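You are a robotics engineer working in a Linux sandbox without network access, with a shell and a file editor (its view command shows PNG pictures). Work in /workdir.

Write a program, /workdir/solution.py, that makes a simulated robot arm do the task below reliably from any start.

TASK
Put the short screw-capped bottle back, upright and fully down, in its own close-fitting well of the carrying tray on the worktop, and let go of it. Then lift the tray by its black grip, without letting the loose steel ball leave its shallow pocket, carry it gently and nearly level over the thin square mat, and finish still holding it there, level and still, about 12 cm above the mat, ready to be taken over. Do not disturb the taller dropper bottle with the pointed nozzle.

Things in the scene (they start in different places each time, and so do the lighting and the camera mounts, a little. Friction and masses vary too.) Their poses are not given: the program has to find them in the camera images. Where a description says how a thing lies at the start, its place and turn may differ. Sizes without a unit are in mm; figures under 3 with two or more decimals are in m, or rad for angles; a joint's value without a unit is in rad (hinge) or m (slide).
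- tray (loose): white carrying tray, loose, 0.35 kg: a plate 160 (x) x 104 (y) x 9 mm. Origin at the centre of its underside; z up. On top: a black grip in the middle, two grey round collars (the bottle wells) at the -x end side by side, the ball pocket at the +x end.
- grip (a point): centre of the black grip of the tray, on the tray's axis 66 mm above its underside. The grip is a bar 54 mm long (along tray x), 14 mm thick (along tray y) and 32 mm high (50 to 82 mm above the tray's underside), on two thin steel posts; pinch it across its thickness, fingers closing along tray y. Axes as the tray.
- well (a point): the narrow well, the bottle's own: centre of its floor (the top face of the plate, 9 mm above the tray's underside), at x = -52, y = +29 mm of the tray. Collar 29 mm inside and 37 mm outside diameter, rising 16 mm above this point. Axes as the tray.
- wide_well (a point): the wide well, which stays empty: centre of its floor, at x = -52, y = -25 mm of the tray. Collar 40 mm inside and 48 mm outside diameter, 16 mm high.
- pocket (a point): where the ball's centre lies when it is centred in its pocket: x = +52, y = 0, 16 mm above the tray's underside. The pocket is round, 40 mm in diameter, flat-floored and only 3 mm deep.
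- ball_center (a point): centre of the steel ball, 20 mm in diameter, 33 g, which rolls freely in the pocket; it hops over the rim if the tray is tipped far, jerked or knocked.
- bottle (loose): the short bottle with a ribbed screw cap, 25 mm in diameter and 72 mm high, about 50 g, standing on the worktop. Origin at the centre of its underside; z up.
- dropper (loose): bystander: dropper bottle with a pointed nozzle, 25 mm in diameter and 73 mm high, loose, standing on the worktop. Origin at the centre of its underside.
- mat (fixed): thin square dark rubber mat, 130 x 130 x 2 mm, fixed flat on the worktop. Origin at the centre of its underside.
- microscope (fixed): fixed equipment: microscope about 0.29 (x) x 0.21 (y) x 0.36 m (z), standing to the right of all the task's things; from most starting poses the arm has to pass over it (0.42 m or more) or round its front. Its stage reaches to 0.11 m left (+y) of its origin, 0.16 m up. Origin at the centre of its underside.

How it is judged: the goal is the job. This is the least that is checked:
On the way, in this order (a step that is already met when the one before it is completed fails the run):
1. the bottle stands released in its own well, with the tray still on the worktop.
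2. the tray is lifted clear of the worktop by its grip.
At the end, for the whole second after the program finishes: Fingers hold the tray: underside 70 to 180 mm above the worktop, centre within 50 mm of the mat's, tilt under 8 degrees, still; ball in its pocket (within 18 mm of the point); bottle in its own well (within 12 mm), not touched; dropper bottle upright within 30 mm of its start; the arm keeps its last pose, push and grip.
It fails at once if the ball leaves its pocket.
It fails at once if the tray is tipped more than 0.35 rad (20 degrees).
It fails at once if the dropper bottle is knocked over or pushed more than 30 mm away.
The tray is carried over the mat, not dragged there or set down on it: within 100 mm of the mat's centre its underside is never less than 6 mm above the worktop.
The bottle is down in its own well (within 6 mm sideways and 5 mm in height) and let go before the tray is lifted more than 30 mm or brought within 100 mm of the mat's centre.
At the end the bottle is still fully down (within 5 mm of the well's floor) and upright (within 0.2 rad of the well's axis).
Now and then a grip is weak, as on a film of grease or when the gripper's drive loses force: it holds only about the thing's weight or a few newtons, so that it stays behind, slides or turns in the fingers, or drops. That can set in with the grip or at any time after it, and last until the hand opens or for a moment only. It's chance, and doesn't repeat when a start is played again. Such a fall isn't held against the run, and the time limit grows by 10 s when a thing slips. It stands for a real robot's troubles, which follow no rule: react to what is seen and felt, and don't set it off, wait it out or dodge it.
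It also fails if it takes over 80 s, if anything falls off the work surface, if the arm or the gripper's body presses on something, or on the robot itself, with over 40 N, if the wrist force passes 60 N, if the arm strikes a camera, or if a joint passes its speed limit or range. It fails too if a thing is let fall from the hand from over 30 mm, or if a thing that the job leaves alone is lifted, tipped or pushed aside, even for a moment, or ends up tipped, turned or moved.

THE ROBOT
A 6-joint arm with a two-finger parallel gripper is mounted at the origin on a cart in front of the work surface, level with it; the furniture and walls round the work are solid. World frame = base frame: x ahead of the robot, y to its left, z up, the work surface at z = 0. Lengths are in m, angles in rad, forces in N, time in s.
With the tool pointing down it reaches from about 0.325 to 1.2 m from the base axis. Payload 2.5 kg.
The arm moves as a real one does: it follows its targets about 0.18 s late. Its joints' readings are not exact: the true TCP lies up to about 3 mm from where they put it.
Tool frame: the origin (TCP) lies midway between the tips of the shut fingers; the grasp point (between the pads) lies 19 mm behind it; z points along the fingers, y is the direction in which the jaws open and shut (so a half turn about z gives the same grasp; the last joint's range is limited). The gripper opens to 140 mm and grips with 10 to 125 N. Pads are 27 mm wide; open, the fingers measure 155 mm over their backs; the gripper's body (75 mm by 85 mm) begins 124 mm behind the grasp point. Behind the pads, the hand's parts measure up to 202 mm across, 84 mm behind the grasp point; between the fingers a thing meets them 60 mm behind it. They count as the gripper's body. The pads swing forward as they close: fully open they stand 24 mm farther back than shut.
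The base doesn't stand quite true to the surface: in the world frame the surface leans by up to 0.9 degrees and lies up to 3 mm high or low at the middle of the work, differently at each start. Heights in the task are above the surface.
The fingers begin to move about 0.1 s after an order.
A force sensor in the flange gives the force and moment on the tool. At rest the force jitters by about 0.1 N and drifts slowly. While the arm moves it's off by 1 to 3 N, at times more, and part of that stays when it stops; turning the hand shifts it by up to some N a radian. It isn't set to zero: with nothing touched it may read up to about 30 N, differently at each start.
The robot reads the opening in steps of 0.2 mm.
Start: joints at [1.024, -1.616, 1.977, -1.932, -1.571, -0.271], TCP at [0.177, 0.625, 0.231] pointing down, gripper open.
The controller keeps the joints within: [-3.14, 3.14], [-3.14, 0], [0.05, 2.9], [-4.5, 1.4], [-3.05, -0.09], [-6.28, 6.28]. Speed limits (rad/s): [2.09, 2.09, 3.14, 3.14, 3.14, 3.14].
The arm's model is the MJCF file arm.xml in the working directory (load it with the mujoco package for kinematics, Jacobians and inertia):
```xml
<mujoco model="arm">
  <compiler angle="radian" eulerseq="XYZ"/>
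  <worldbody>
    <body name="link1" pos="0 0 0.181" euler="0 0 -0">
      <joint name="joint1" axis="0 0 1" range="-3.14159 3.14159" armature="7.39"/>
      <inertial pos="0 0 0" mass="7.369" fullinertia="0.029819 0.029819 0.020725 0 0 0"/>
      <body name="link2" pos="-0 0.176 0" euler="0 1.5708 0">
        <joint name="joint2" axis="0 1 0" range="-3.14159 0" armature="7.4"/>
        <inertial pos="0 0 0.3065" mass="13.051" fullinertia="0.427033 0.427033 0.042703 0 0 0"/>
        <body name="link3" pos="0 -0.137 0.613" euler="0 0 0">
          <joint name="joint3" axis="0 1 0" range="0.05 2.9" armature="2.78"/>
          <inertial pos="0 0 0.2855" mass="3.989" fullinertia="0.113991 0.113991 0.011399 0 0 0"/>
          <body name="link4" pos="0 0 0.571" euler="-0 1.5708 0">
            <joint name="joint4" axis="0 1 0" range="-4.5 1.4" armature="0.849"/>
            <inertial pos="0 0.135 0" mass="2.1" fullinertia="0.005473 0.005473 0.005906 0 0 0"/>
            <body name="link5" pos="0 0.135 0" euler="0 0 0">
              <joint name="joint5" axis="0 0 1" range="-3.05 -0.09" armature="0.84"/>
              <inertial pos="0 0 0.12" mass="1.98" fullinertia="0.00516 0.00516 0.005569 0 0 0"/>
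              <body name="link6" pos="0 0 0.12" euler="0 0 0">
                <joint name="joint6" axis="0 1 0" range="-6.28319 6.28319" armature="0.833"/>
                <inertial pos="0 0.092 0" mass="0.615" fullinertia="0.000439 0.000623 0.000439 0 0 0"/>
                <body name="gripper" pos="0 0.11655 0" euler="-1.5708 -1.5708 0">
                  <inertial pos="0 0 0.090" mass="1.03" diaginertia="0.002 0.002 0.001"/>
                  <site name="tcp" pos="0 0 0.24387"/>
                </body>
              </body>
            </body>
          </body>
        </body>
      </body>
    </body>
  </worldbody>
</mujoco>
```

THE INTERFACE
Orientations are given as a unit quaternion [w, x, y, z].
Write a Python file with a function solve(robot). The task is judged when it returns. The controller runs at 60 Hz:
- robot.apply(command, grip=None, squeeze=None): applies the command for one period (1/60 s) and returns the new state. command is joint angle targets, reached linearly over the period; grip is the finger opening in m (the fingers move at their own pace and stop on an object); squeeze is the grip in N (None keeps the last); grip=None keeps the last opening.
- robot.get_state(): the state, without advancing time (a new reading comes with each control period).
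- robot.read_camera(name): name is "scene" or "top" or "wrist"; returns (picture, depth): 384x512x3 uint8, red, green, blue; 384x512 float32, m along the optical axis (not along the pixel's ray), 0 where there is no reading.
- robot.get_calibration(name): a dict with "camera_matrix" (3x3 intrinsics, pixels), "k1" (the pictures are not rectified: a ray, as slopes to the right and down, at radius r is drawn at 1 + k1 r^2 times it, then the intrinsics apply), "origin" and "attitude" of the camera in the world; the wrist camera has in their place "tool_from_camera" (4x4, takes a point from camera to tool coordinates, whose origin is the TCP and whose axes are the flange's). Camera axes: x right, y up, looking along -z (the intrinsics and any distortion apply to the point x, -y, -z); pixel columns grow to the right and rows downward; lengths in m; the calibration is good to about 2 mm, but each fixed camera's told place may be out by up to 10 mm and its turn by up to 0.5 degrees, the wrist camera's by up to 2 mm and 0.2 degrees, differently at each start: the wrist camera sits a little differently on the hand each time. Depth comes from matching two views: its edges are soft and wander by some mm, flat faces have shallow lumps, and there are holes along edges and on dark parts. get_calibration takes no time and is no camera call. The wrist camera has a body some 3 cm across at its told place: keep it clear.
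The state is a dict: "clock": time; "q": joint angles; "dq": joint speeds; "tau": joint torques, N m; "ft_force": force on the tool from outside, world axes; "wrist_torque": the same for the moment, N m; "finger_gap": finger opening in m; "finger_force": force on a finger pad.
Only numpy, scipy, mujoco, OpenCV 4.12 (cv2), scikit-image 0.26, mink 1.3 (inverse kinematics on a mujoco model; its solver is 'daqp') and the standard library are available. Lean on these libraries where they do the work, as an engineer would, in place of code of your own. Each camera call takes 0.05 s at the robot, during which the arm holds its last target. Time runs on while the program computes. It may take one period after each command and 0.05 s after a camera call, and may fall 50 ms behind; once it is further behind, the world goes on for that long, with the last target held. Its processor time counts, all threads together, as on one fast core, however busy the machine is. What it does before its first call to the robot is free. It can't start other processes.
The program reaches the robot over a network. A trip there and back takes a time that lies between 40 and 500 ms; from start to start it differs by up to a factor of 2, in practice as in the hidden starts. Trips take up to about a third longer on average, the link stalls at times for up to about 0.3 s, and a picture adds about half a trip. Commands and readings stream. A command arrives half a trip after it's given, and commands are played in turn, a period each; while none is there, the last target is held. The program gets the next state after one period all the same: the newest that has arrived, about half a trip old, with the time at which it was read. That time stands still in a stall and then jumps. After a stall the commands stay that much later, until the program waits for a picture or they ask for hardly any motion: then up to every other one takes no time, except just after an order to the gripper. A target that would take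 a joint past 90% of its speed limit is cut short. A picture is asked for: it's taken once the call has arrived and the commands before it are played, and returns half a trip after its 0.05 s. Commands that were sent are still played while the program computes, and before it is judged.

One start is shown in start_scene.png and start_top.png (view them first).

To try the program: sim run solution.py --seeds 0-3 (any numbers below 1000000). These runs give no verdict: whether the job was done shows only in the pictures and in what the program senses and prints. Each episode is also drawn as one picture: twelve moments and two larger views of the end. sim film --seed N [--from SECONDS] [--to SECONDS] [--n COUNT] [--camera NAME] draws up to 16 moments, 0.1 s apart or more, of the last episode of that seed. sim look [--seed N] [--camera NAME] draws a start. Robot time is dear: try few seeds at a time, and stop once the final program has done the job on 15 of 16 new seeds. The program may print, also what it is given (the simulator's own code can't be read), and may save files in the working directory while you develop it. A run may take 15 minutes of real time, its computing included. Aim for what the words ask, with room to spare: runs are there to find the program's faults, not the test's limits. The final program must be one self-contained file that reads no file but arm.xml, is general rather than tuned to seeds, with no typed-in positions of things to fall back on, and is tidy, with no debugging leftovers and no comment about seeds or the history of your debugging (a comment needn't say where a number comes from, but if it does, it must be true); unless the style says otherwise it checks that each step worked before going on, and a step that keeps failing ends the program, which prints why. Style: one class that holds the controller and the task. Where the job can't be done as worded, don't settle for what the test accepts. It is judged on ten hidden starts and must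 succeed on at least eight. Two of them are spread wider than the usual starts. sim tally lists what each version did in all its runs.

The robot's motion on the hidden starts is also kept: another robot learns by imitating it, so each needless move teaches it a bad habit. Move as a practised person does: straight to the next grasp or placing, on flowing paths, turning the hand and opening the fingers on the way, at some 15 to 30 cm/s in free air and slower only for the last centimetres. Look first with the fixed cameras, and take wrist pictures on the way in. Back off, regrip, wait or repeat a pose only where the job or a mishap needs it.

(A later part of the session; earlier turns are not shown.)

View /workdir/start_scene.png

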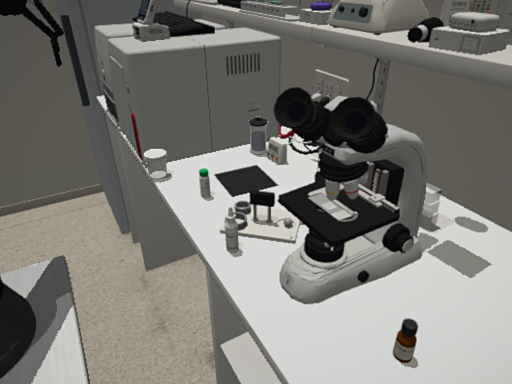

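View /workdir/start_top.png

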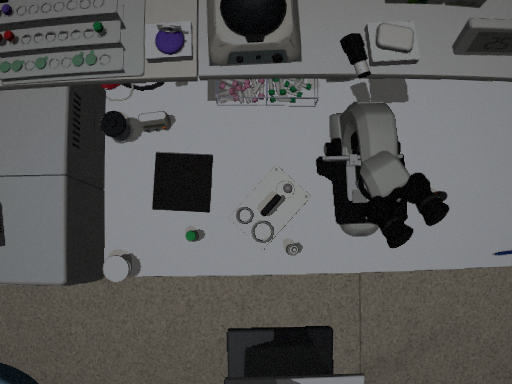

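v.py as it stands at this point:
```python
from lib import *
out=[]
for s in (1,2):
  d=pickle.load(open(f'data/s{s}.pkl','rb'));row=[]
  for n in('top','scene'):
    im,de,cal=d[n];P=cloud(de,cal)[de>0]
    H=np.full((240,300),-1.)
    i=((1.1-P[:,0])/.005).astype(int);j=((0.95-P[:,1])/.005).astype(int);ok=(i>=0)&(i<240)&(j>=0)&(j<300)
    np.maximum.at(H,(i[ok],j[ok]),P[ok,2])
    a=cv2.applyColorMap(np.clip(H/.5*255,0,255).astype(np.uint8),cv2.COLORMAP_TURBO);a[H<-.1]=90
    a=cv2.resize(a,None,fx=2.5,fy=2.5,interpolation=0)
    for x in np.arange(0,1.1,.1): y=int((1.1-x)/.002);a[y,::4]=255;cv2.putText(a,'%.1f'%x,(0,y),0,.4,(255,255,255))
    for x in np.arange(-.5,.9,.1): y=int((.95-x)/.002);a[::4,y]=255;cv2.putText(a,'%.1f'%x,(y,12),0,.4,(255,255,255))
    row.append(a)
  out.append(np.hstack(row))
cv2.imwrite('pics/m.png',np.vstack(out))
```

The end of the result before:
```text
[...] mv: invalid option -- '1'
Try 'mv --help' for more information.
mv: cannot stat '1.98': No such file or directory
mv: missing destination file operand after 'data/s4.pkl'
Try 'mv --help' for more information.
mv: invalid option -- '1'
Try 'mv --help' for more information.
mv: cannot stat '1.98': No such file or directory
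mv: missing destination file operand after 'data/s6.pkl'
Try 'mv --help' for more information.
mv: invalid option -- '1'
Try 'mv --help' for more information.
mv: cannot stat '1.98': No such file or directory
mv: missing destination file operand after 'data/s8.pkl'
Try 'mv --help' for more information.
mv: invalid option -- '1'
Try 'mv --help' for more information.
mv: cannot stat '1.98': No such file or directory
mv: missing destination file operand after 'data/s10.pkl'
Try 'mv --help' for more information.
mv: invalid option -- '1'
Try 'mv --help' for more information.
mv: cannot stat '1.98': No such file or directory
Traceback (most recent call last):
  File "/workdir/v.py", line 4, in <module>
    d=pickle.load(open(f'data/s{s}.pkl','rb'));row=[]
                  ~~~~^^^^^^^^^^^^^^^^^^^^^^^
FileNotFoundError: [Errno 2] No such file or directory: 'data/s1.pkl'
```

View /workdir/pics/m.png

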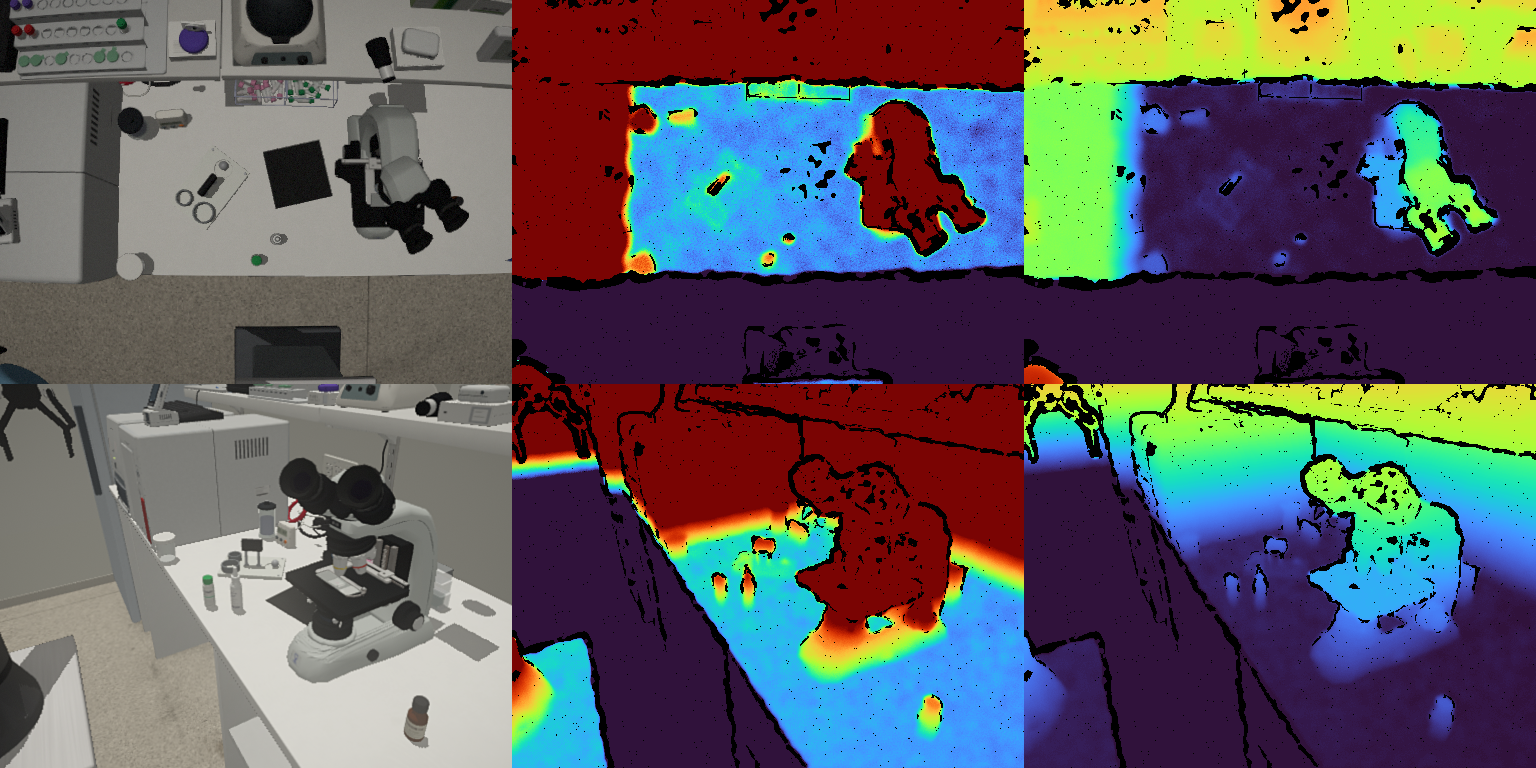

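```bash
cd /workdir; python - <<'E'
import re,os
for s,f in re.findall(r'seed (\d+):.*?(data/g_\S+)',open('log').read(),re.S): os.rename(f,f'data/s{s}.pkl')
E
python v.py
```

View /workdir/pics/m.png

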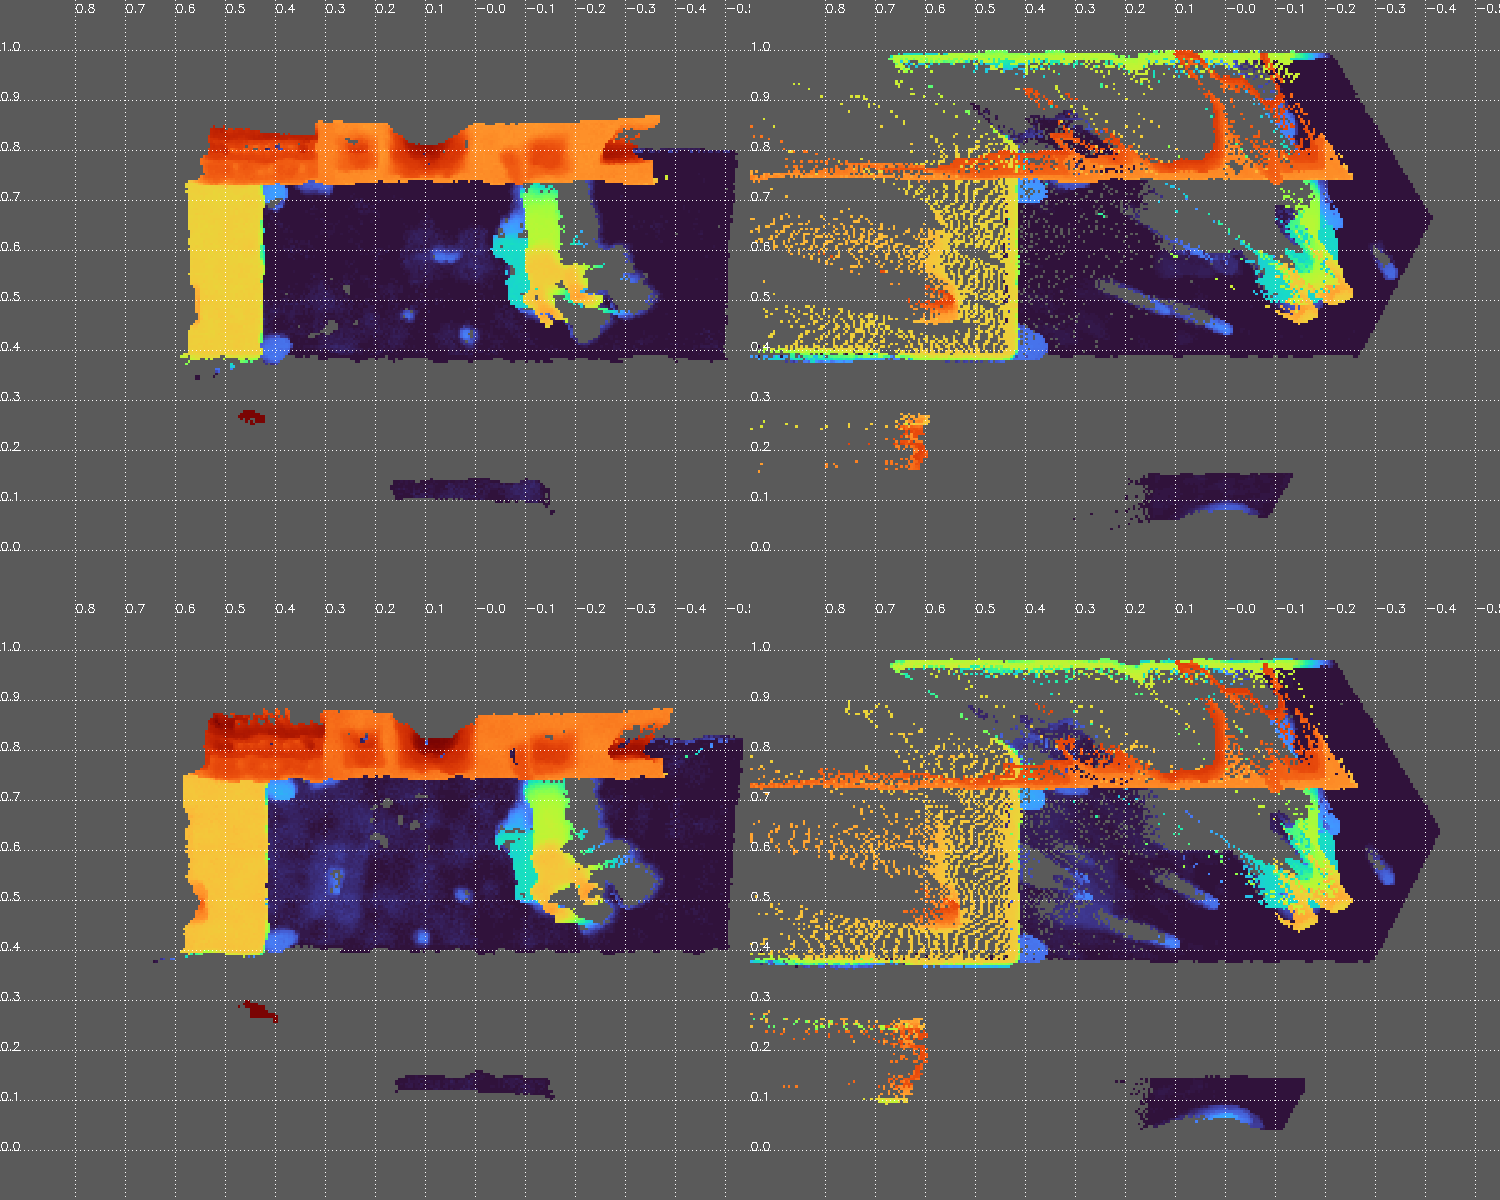

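```bash
cd /workdir; cat > per.py <<'E'
import numpy as np, cv2, pickle, time
from types import SimpleNamespace
from scipy.spatial.transform import Rotation
from scipy import ndimage
def pose(R=np.eye(3),p=(0,0,0)):
    T=np.eye(4);T[:3,:3]=R;T[:3,3]=p;return T
def moved(T,p): return np.asarray(p)@T[:3,:3].T+T[:3,3]
def rz(a): return Rotation.from_rotvec([0,0,a]).as_matrix()
def mkview(im,de,cal,T=None):
    if T is None: T=pose(Rotation.from_quat(cal['attitude'],scalar_first=True).as_matrix(),cal['origin'])
    return SimpleNamespace(rgb=im.astype(np.float32),grey=im.astype(np.float32).mean(2),depth=de,K=cal['camera_matrix'],k1=cal['k1'],T=T)
def project(v,p):
    c=(np.asarray(p)-v.T[:3,3])@v.T[:3,:3]
    s=c[...,:2]*[1,-1]/-c[...,2:]
    return s*(1+v.k1*(s*s).sum(-1,keepdims=True))*v.K[0,0]+v.K[:2,2]
def rays(v,px):
    d=(px-v.K[:2,2])/v.K[0,0];s=d
    for _ in range(8): s=d/(1+v.k1*(s*s).sum(-1,keepdims=True))
    return np.concatenate([s*[1,-1],-np.ones_like(s[...,:1])],-1)@v.T[:3,:3].T
def cloud(v,step=2):
    r,c=np.nonzero(v.depth[::step,::step]>0);r*=step;c*=step
    return v.T[:3,3]+rays(v,np.c_[c,r].astype(float))*v.depth[r,c,None]
def level(P):
    P=P[(abs(P[:,2])<.04)&(np.hypot(P[:,0],P[:,1])>.35)]
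    A=np.c_[P[:,:2],np.ones(len(P))];co=np.array([0,0,np.median(P[:,2])])
    for tol in(.015,.01,.006,.004,.003,.003):
        ok=abs(A@co-P[:,2])<tol;co=np.linalg.lstsq(A[ok],P[ok,2],rcond=None)[0]
    n=np.array([-co[0],-co[1],1]);R=Rotation.align_vectors([n],[[0,0,1]])[0].as_matrix()
    return pose(R,(0,0,co[2])),co,ok.mean(),np.std((A@co-P[:,2])[ok])
def sample(v,img,p):
    px=project(v,p).astype(np.float32);sh=px.shape[:-1]
    px=px.reshape(-1,sh[-1],2)
    return cv2.remap(img,px,None,cv2.INTER_LINEAR,borderMode=cv2.BORDER_REPLICATE).reshape(sh+img.shape[2:])
if __name__=='__main__':
  out=[]
  for s in range(12):
    d=pickle.load(open(f'data/s{s}.pkl','rb'))
    for n in('scene','top'):
        v=mkview(*d[n]);S,co,f,sd=level(cloud(v));print(s,n,(co@[.55,.15,1]).round(4),np.degrees(co[:2]).round(2),round(f,2),round(sd,4))
        v.T=np.linalg.inv(S)@v.T
    im=d['top'][0]
    g=im[...,1].astype(int)-np.maximum(im[...,0],im[...,2]);g[:115]=0;r,c=np.unravel_index(cv2.blur(g.astype('f'),(7,7)).argmax(),g.shape);print('   cap',im[r,c],'table',np.median(im[120:260,130:330],axis=(0,1)),'dark',np.percentile(im[140:260,140:310].mean(2),[1,5,8]))
E
python per.py
```

```bash
cd /workdir; cat > ex.py <<'E'
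import pickle, numpy as np, mujoco, mink, time
from scipy.spatial.transform import Rotation
def solve(robot):
    m=mujoco.MjModel.from_xml_path('arm.xml');cfg=mink.Configuration(m);task=mink.FrameTask('tcp','site',1.,1.)
    s=robot.get_state();cfg.update(s['q']);log=[];pics=[]
    d={n:(*robot.read_camera(n),robot.get_calibration(n)) for n in('top',)}
    def tcp(): return cfg.get_transform_frame_to_world('tcp','site').as_matrix()
    print(tcp().round(3))
    def step(T,g=None):
        task.set_target(mink.SE3.from_matrix(T))
        for _ in range(2): cfg.integrate_inplace(mink.solve_ik(cfg,[task],1.,'daqp',1e-8,limits=[]),1.)
        s=robot.apply(cfg.q.copy(),g);log.append((cfg.q.copy(),s))
    def move(p,t,g=None):
        T=tcp();p0=T[:3,3].copy()
        for u in np.arange(1,int(t*60)+1)/int(t*60):
            T[:3,3]=p0+(np.array(p)-p0)*(10*u**3-15*u**4+6*u**5);step(T,g)
    def hold(t,g=None):
        T=tcp()
        for _ in range(int(t*60)): step(T,g)
    def pic():
        im,de=robot.read_camera('wrist');pics.append((im,de,robot.get_calibration('wrist'),robot.get_state(),len(log)))
    move([.27,.3,.23],1.5,.06);move([.5,.15,.17],1.5);pic();pic();hold(.5);pic()
    move([.55,.2,.11],1.);hold(.5);pic();hold(1.,.025);pic();hold(1.,0.);pic()
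    pickle.dump((d,pics,log),open('data/ex.pkl','wb'))
E
sim run ex.py --seeds 0
```

```text
0 scene 0.0126 [-0.35  0.96] 0.73 0.0014
0 top 0.0051 [0.11 0.66] 0.46 0.0017
   cap [ 31 103  54] table [159. 157. 150.] dark [13.66666667 18.33333333 20.66666667]
1 scene -0.0019 [-0.66  0.34] 0.69 0.0014
1 top -0.0032 [-1.02  0.36] 0.46 0.0017
   cap [21 94 46] table [156. 154. 141.] dark [10.33333333 15.         17.        ]
2 scene 0.002 [0.27 1.11] 0.71 0.0014
2 top 0.0033 [0.36 0.8 ] 0.44 0.0017
   cap [ 23 100  47] table [164. 165. 157.] dark [10.66666667 16.33333333 19.33333333]
3 scene -0.0076 [1.04 0.15] 0.68 0.0014
3 top 0.0069 [ 0.84 -0.03] 0.48 0.0017
   cap [ 30 109  57] table [160. 157. 154.] dark [13.33333333 17.66666667 19.66666667]
4 scene 0.0067 [-0.76 -0.04] 0.71 0.0014
4 top -0.0032 [-0.82  0.01] 0.47 0.0017
   cap [ 32 128  63] table [154. 157. 160.] dark [14.         18.33333333 20.        ]
5 scene -0.0037 [-0.17  0.65] 0.64 0.0014
5 top -0.0038 [-0.12  0.8 ] 0.45 0.0017
   cap [ 31 125  61] table [149. 152. 159.] dark [12.33333333 17.         18.66666667]
6 scene 0.0102 [-0.41  0.32] 0.73 0.0014
6 top 0.0045 [-0.27 -0.06] 0.46 0.0017
   cap [ 43 111  63] table [135. 135. 137.] dark [33.66666667 36.66666667 37.66666667]
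7 scene 0.0025 [0.12 0.92] 0.67 0.0014
7 top 0.0023 [0.64 0.74] 0.46 0.0017
   cap [ 18 101  47] table [135. 136. 137.] dark [ 7.         12.33333333 14.33333333]
8 scene -0.0011 [ 0.1  -0.21] 0.7 0.0014
8 top 0.0038 [-0.28  0.01] 0.46 0.0017
   cap [ 34 129  62] table [152. 158. 167.] dark [16.         20.         21.66666667]
9 scene 0.0082 [-0.38  0.2 ] 0.71 0.0014
9 top 0.0093 [-0.46 -0.29] 0.45 0.0017
   cap [ 32 119  60] table [155. 156. 157.] dark [15.         19.         20.66666667]
10 scene 0.0079 [-0.38  0.73] 0.73 0.0014
10 top -0.0004 [-0.46  0.83] 0.46 0.0017
   cap [ 49 105  61] table [163. 157. 149.] dark [33.         36.         37.66666667]
11 scene -0.0073 [ 0.14 -0.31] 0.67 0.0014
11 top -0.0114 [ 0.4  -0.23] 0.43 0.0017
   cap [21 93 46] table [154. 151. 146.] dark [ 8.66666667 13.66666667 15.66666667]
```

```text
seed 0: ran (9.56 s)
  peaks (forces smoothed over 0.04 s; joint_speed as a share of its limit): {'wrist_N': 1.36, 'joint_speed': 0.38}
  printed:
    [[ 0.272  0.962 -0.     0.177]
     [ 0.962 -0.272 -0.     0.625]
     [-0.     0.    -1.     0.231]
     [ 0.     0.     0.     1.   ]]
seed 0 drawn, picture: /workdir/pics/film_17_0.png
1 run
```

```bash
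cd /workdir; cat > v.py <<'E'
from per import *
import matplotlib
E
python v.py 2>&1 | tail -1; cat > v.py <<'E'
from per import *
d,pics,log=pickle.load(open('data/ex.pkl','rb'))
rows=[]
for i in (0,3,4):
    im,de=pics[i][:2]
    a=cv2.applyColorMap(np.clip((de-.15)/.3*255,0,255).astype(np.uint8),cv2.COLORMAP_TURBO);a[de==0]=0
    rows.append(cv2.resize(np.hstack([im[...,::-1],a]),None,fx=1.5,fy=1.5,interpolation=cv2.INTER_CUBIC))
cv2.imwrite('pics/m.png',np.vstack(rows))
for p in pics: print(p[4],p[3]['clock'],(p[3]['q']-log[p[4]-1][0]).round(4),p[3]['dq'].round(3),p[3]['finger_gap'])
for i in list(range(0,90,6))+list(range(160,215,2))+list(range(295,420,4)):
    c,s=log[i];print(i,round(s['clock'],3),c[0].round(4),s['q'][0].round(4),s['dq'][0].round(3),s['ft_force'].round(1),s['finger_gap'],round(s['finger_force'],1))
E
python v.py
```

View /workdir/pics/m.png

View /workdir/pics/film_17_0.png

```text
ModuleNotFoundError: No module named 'matplotlib'
180 3.3167 [ 0.0025 -0.0035  0.0015  0.0022 -0.      0.0027] [-0.029  0.04  -0.015 -0.025  0.001 -0.029] 0.060016
180 3.4833 [ 0.0004 -0.0005  0.0002  0.0003 -0.      0.0004] [-0.005  0.006 -0.003 -0.004 -0.001 -0.004] 0.060016
210 4.1667 [-0. -0.  0. -0.  0.  0.] [ 0.001  0.    -0.001  0.001 -0.001 -0.   ] 0.060016
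300 5.8583 [-0. -0.  0.  0. -0. -0.] [ 0.    -0.    -0.001  0.     0.001 -0.001] 0.060016
360 7.0333 [-0.  0.  0.  0.  0. -0.] [-0.     0.001 -0.001  0.001 -0.001 -0.   ] 0.024992
420 8.2167 [-0.  0.  0. -0.  0. -0.] [-0.001  0.    -0.001  0.    -0.001 -0.001] 0.0
0 0.15 1.024 1.024 0.001 [  4.8   9.3 -15.5] 0.13992 0.0
6 0.25 1.0223 1.024 0.0 [  4.6   8.9 -15.4] 0.13992 0.0
12 0.35 1.0144 1.0239 -0.003 [  5.    9.9 -15.6] 0.134112 0.0
18 0.45 0.9967 1.0226 -0.028 [  5.    9.8 -15.3] 0.10929599999999999 0.0
24 0.55 0.9672 1.0171 -0.089 [  4.2  10.5 -16.6] 0.084304 0.0
30 0.65 0.9247 1.0039 -0.17 [  4.1  11.4 -15.2] 0.061072 0.0
36 0.75 0.8688 0.982 -0.276 [  2.5   9.8 -14.3] 0.060016 0.0
42 0.85 0.8005 0.9479 -0.405 [  4.6   9.1 -15.1] 0.060016 0.0
48 0.95 0.7225 0.9008 -0.537 [  3.6   8.9 -16.5] 0.060016 0.0
54 1.05 0.6397 0.8409 -0.658 [  4.4  10.1 -15. ] 0.060016 0.0
60 1.15 0.5593 0.7701 -0.754 [  5.7   9.6 -15.5] 0.060016 0.0
66 1.25 0.4896 0.6919 -0.8 [  4.3   9.2 -15.4] 0.060016 0.0
72 1.35 0.4374 0.6123 -0.781 [  4.3   9.9 -17.6] 0.060016 0.0
78 1.45 0.4061 0.5383 -0.688 [  4.9   6.9 -15.5] 0.060016 0.0
84 1.55 0.3937 0.477 -0.53 [  4.9   9.  -15.2] 0.060016 0.0
160 2.817 -0.029 0.051 -0.405 [  5.6   9.5 -15.8] 0.060016 0.0
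162 2.85 -0.034 0.038 -0.376 [  5.6   7.7 -14.7] 0.060016 0.0
164 2.883 -0.0382 0.0259 -0.345 [  5.4   7.6 -15.3] 0.060016 0.0
166 2.917 -0.0415 0.0149 -0.315 [  6.8   9.  -16.1] 0.060016 0.0
168 2.95 -0.0441 0.0049 -0.285 [  6.1   9.1 -15. ] 0.060016 0.0
170 2.983 -0.0459 -0.0041 -0.254 [  5.5   7.8 -15.1] 0.060016 0.0
172 3.017 -0.0472 -0.0121 -0.226 [  4.5   6.5 -14.1] 0.060016 0.0
174 3.05 -0.0479 -0.0191 -0.196 [  5.4   7.8 -14.6] 0.060016 0.0
176 3.083 -0.0483 -0.0252 -0.168 [  6.3  10.  -15.1] 0.060016 0.0
178 3.117 -0.0484 -0.0304 -0.142 [  6.1   8.7 -16.2] 0.060016 0.0
180 3.5 -0.0484 -0.0481 -0.004 [  4.6   9.7 -15.5] 0.060016 0.0
182 3.533 -0.0484 -0.0482 -0.002 [  4.6   9.8 -15.6] 0.060016 0.0
184 3.567 -0.0484 -0.0482 -0.002 [  4.4   9.3 -15.3] 0.060016 0.0
186 3.6 -0.0484 -0.0483 -0.0 [  4.    9.6 -15.6] 0.060016 0.0
188 3.633 -0.0484 -0.0483 -0.0 [  4.    9.5 -15.9] 0.060016 0.0
190 3.667 -0.0484 -0.0483 -0.001 [  4.4   9.5 -15.6] 0.060016 0.0
192 3.7 -0.0484 -0.0483 -0.001 [  4.2   9.6 -15.5] 0.060016 0.0
194 3.733 -0.0484 -0.0483 -0.0 [  4.4   9.6 -15.6] 0.060016 0.0
196 3.767 -0.0484 -0.0483 -0.0 [  4.3   9.5 -15.5] 0.060016 0.0
198 3.8 -0.0484 -0.0483 0.0 [  4.3   9.5 -15.6] 0.060016 0.0
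200 3.833 -0.0484 -0.0483 0.0 [  4.1   9.3 -15.4] 0.060016 0.0
202 3.867 -0.0484 -0.0483 0.001 [  4.3   9.4 -15.7] 0.060016 0.0
204 3.9 -0.0484 -0.0484 0.001 [  4.4   9.2 -15.7] 0.060016 0.0
206 3.933 -0.0484 -0.0484 0.001 [  4.2   9.5 -16. ] 0.060016 0.0
208 3.967 -0.0484 -0.0484 -0.0 [  4.3   9.4 -15.7] 0.060016 0.0
210 4.183 -0.0484 -0.0484 -0.0 [  4.2   9.4 -15.8] 0.060016 0.0
212 4.217 -0.0482 -0.0483 0.0 [  4.7   9.6 -15.2] 0.060016 0.0
214 4.25 -0.0478 -0.0483 0.0 [  4.3   9.7 -15.4] 0.060016 0.0
295 5.6 0.0469 0.0468 0.001 [  4.4   8.8 -15.6] 0.060016 0.0
299 5.667 0.0469 0.0468 0.001 [  4.7   9.2 -15. ] 0.060016 0.0
303 5.925 0.0469 0.0469 0.0 [  4.8   9.3 -15.4] 0.060016 0.0
307 5.992 0.0469 0.0469 0.0 [  4.7   9.6 -15.8] 0.060016 0.0
311 6.058 0.0469 0.0469 0.0 [  4.7   9.1 -15.4] 0.057728 0.0
315 6.125 0.0469 0.0469 0.0 [  4.7   9.2 -15.4] 0.041888 0.0
319 6.192 0.0469 0.0469 -0.0 [  4.6   9.1 -15.9] 0.0264 0.0
323 6.258 0.0469 0.0469 0.0 [  4.7   9.3 -15.4] 0.024992 0.0
327 6.325 0.0469 0.0469 -0.0 [  4.7   8.8 -15.4] 0.024992 0.0
331 6.392 0.0469 0.0469 0.0 [  4.6   8.9 -15.3] 0.024992 0.0
335 6.458 0.0469 0.0469 0.0 [  4.6   9.  -15.6] 0.024992 0.0
339 6.525 0.0469 0.0469 -0.001 [  4.5   9.2 -15.7] 0.024992 0.0
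343 6.592 0.0469 0.0469 -0.0 [  4.7   9.4 -15.6] 0.024992 0.0
347 6.658 0.0469 0.0469 0.0 [  4.6   9.4 -15.3] 0.024992 0.0
351 6.725 0.0469 0.0469 0.0 [  5.    9.  -15.2] 0.024992 0.0
355 6.792 0.0469 0.0469 0.0 [  4.8   9.2 -15.4] 0.024992 0.0
359 6.858 0.0469 0.0469 -0.001 [  4.2   9.1 -15.5] 0.024992 0.0
363 7.1 0.0469 0.0469 -0.001 [  4.7   9.5 -15.4] 0.024992 0.0
367 7.167 0.0469 0.0469 0.0 [  4.7   9.2 -15.4] 0.024992 0.0
371 7.233 0.0469 0.0469 0.001 [  4.8   9.2 -15.3] 0.022704 0.0
375 7.3 0.0469 0.0469 -0.0 [  4.7   9.3 -15.4] 0.0068639999999999994 0.0
379 7.367 0.0469 0.0469 0.0 [  4.5   9.4 -15.6] 0.0 0.0
383 7.433 0.0469 0.0469 0.0 [  4.7   9.1 -15.3] 0.0 0.0
387 7.5 0.0469 0.0469 0.001 [  4.8   8.8 -15.3] 0.0 0.0
391 7.567 0.0469 0.0469 0.0 [  4.7   9.1 -15.3] 0.0 0.0
395 7.633 0.0469 0.0469 0.0 [  4.7   9.  -15.2] 0.0 0.0
399 7.7 0.0469 0.0469 -0.0 [  4.6   9.  -15.3] 0.0 0.0
403 7.767 0.0469 0.0469 -0.0 [  4.8   9.1 -15.4] 0.0 0.0
407 7.833 0.0469 0.0469 0.0 [  4.4   9.1 -15.1] 0.0 0.0
411 7.9 0.0469 0.0469 -0.001 [  4.5   9.3 -15.6] 0.0 0.0
415 7.967 0.0469 0.0469 0.0 [  4.6   9.1 -15.6] 0.0 0.0
419 8.033 0.0469 0.0469 0.0 [  4.4   8.9 -15.5] 0.0 0.0
```

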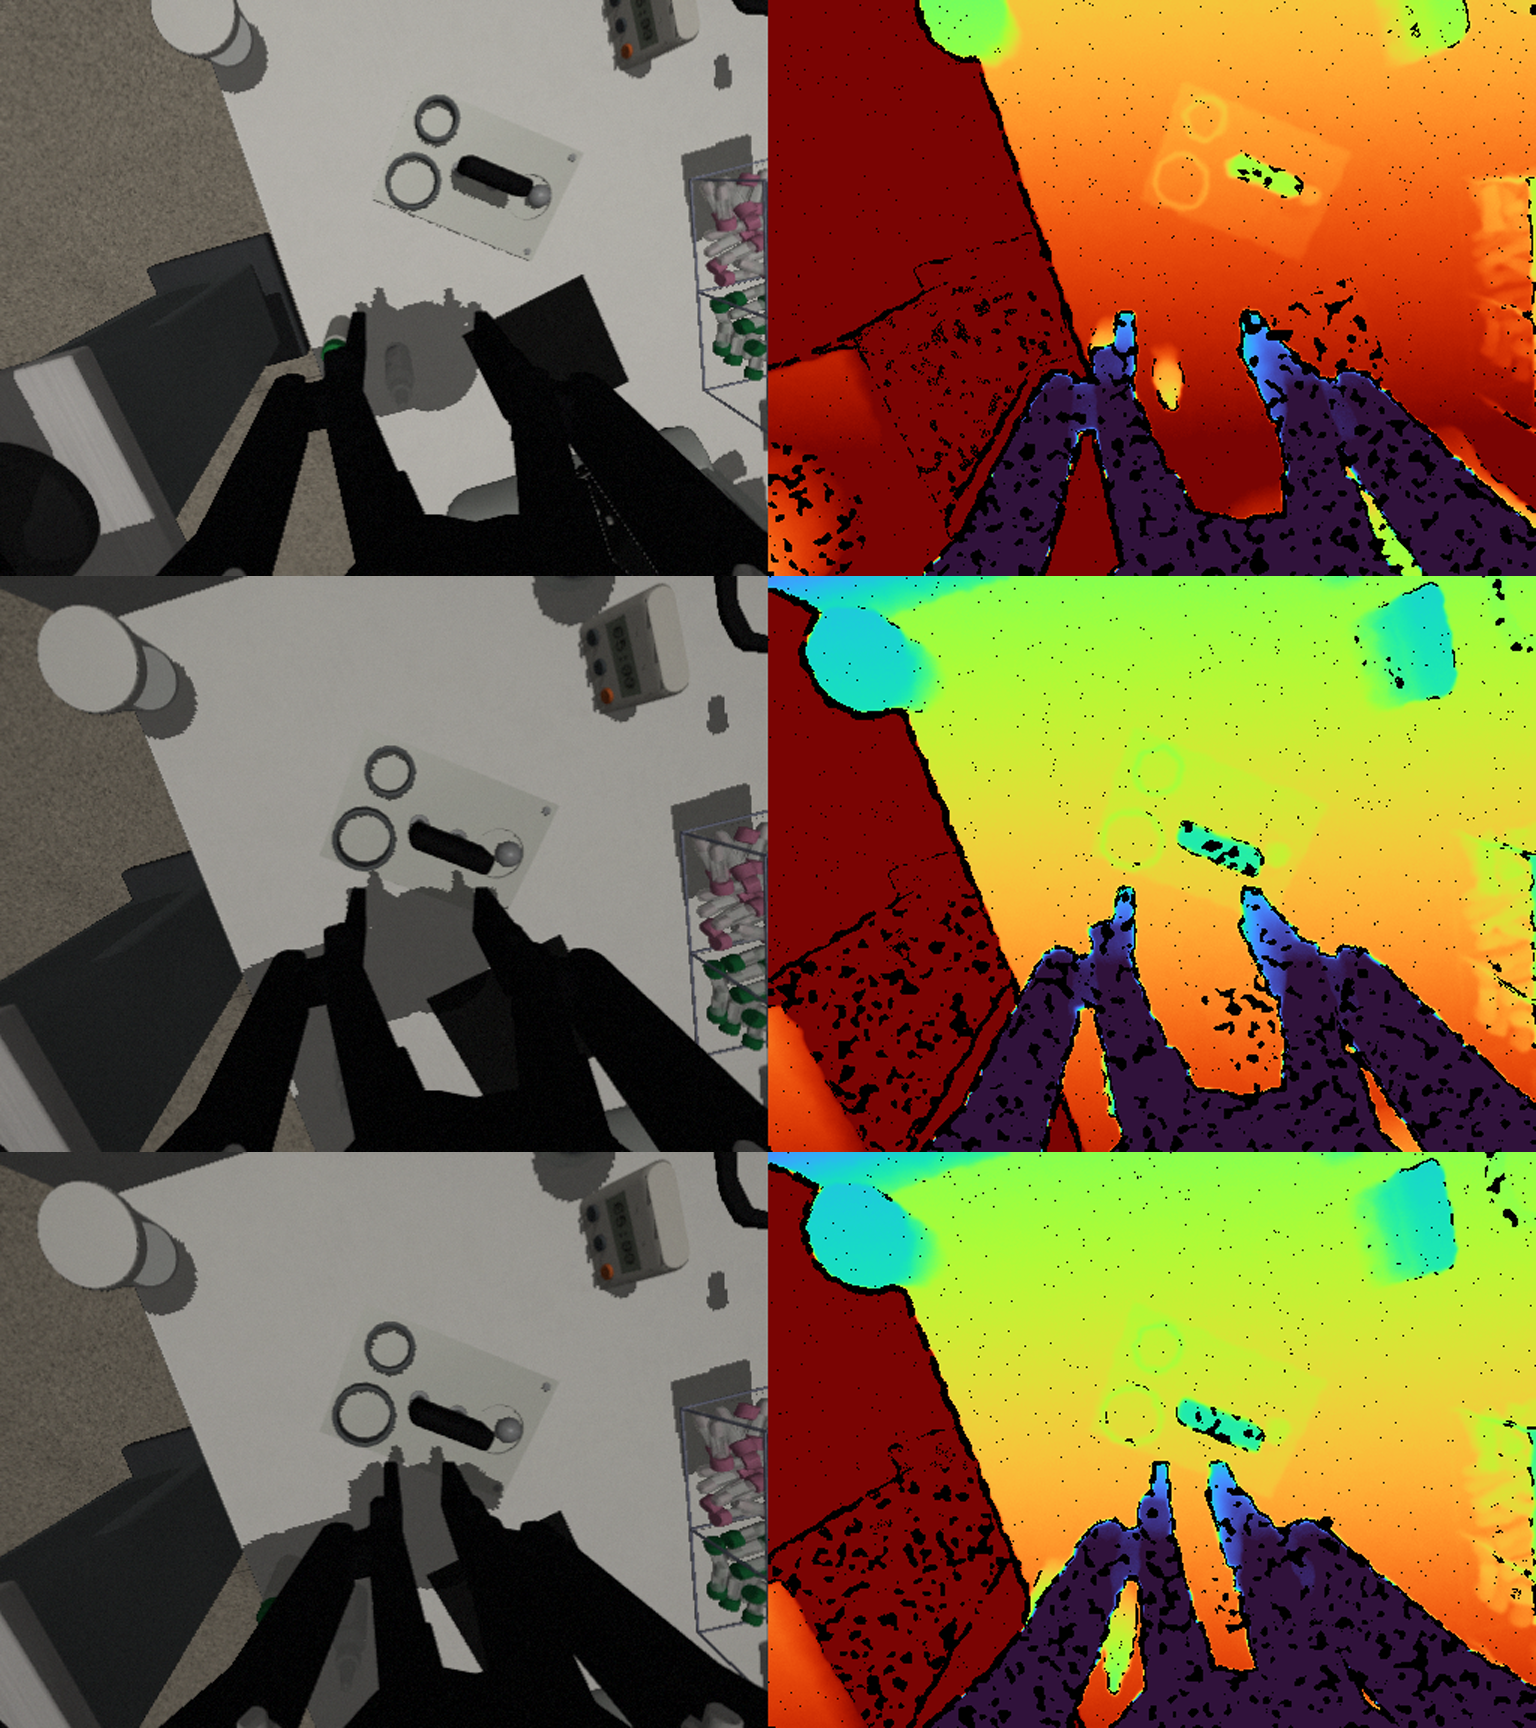

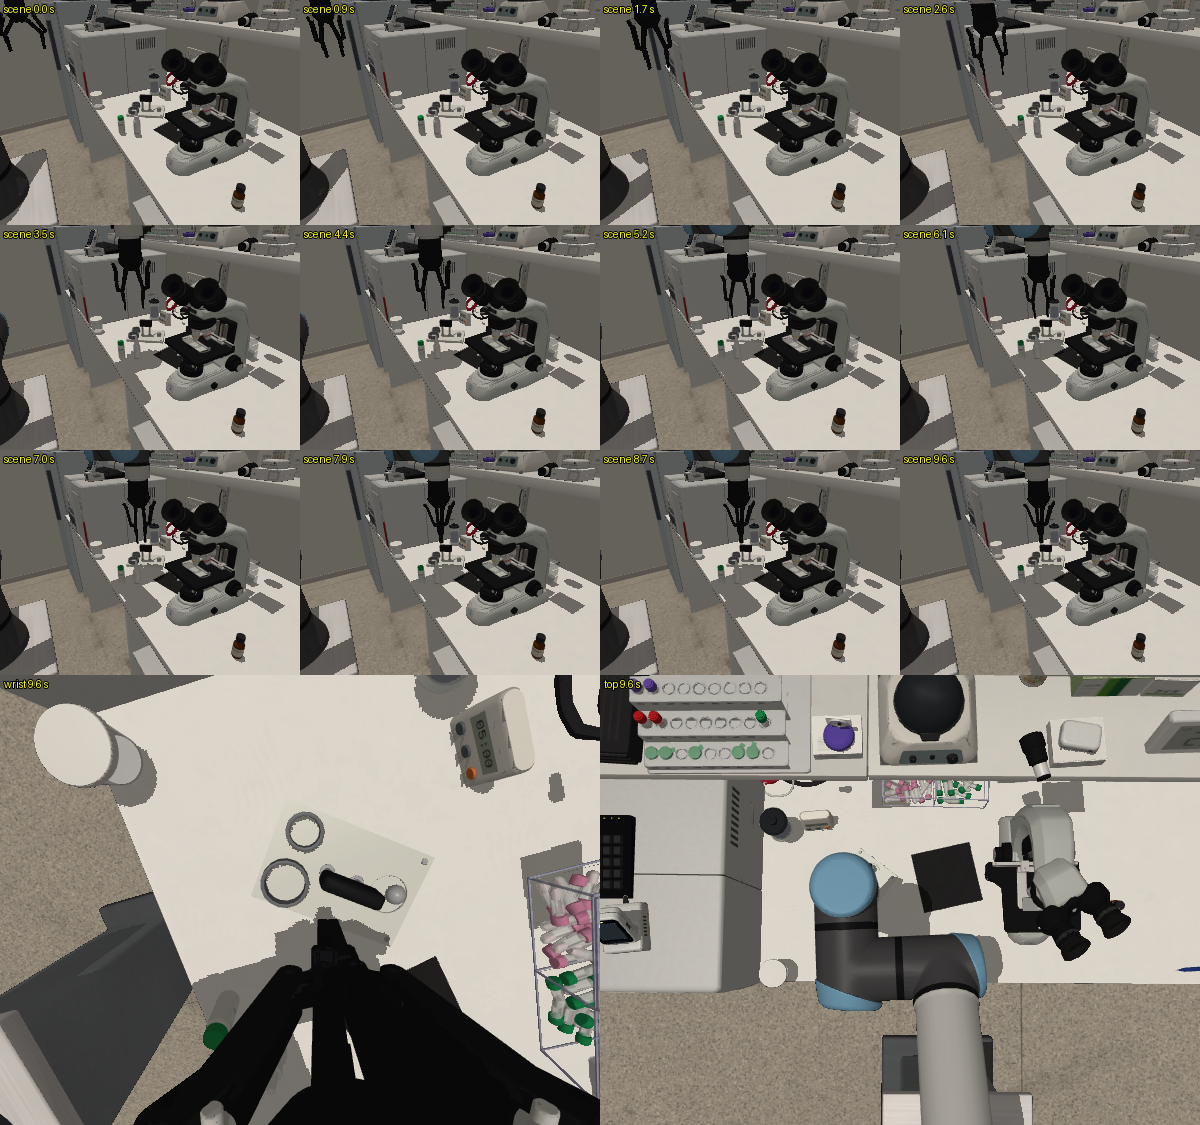

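```bash
cd /workdir; cat > v.py <<'E'
from per import *
from scipy.optimize import least_squares
from scipy.signal import lfilter
d,pics,log=pickle.load(open('data/ex.pkl','rb'))
c=np.array([l[0] for l in log[:180]]);q=np.array([l[1]['q'] for l in log[:180]]);t=np.arange(180)/60
def f(x):
    y=c-c[0]
    for tau in x[1:]:
        a=np.exp(-1/60/abs(tau));y=lfilter([1-a],[1,-a],y,axis=0)
    return (np.array([np.interp(t-x[0],t,y[:,j]) for j in range(6)]).T+c[0]-q).ravel()
for x0 in([.1,.1],[.1,.08,.04]):
    r=least_squares(f,x0);print(r.x,np.std(r.fun))
out=[]
for s in range(12):
    d=pickle.load(open(f'data/s{s}.pkl','rb'));row=[]
    for n in('top','scene'):
        v=mkview(*d[n]);S=level(cloud(v))[0];v.T=np.linalg.inv(S)@v.T
        if n=='scene':
            de=v.depth;rng=ndimage.maximum_filter(de,3)-ndimage.minimum_filter(np.where(de>0,de,9),3);v.depth=np.where(rng<.02,de,0)
        P=cloud(v,1);H=np.full((90,130),-1.)
        i=((.8-P[:,0])/.005).astype(int);j=((0.5-P[:,1])/.005).astype(int);ok=(i>=0)&(i<90)&(j>=0)&(j<130)
        np.maximum.at(H,(i[ok],j[ok]),P[ok,2])
        a=cv2.applyColorMap(np.clip(H/.1*255,0,255).astype(np.uint8),cv2.COLORMAP_TURBO);a[H<-.1]=90
        row.append(cv2.resize(a,None,fx=3,fy=3,interpolation=0))
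    out.append(np.hstack(row))
cv2.imwrite('pics/m.png',np.vstack([np.hstack(out[i:i+2]) for i in range(0,12,2)]))
E
python v.py
```

View /workdir/pics/m.png

```text
[0.17464554 0.09931678] 0.00032893384384081634
[0.14232602 0.06954384 0.06954666] 0.00025060826871270805
```

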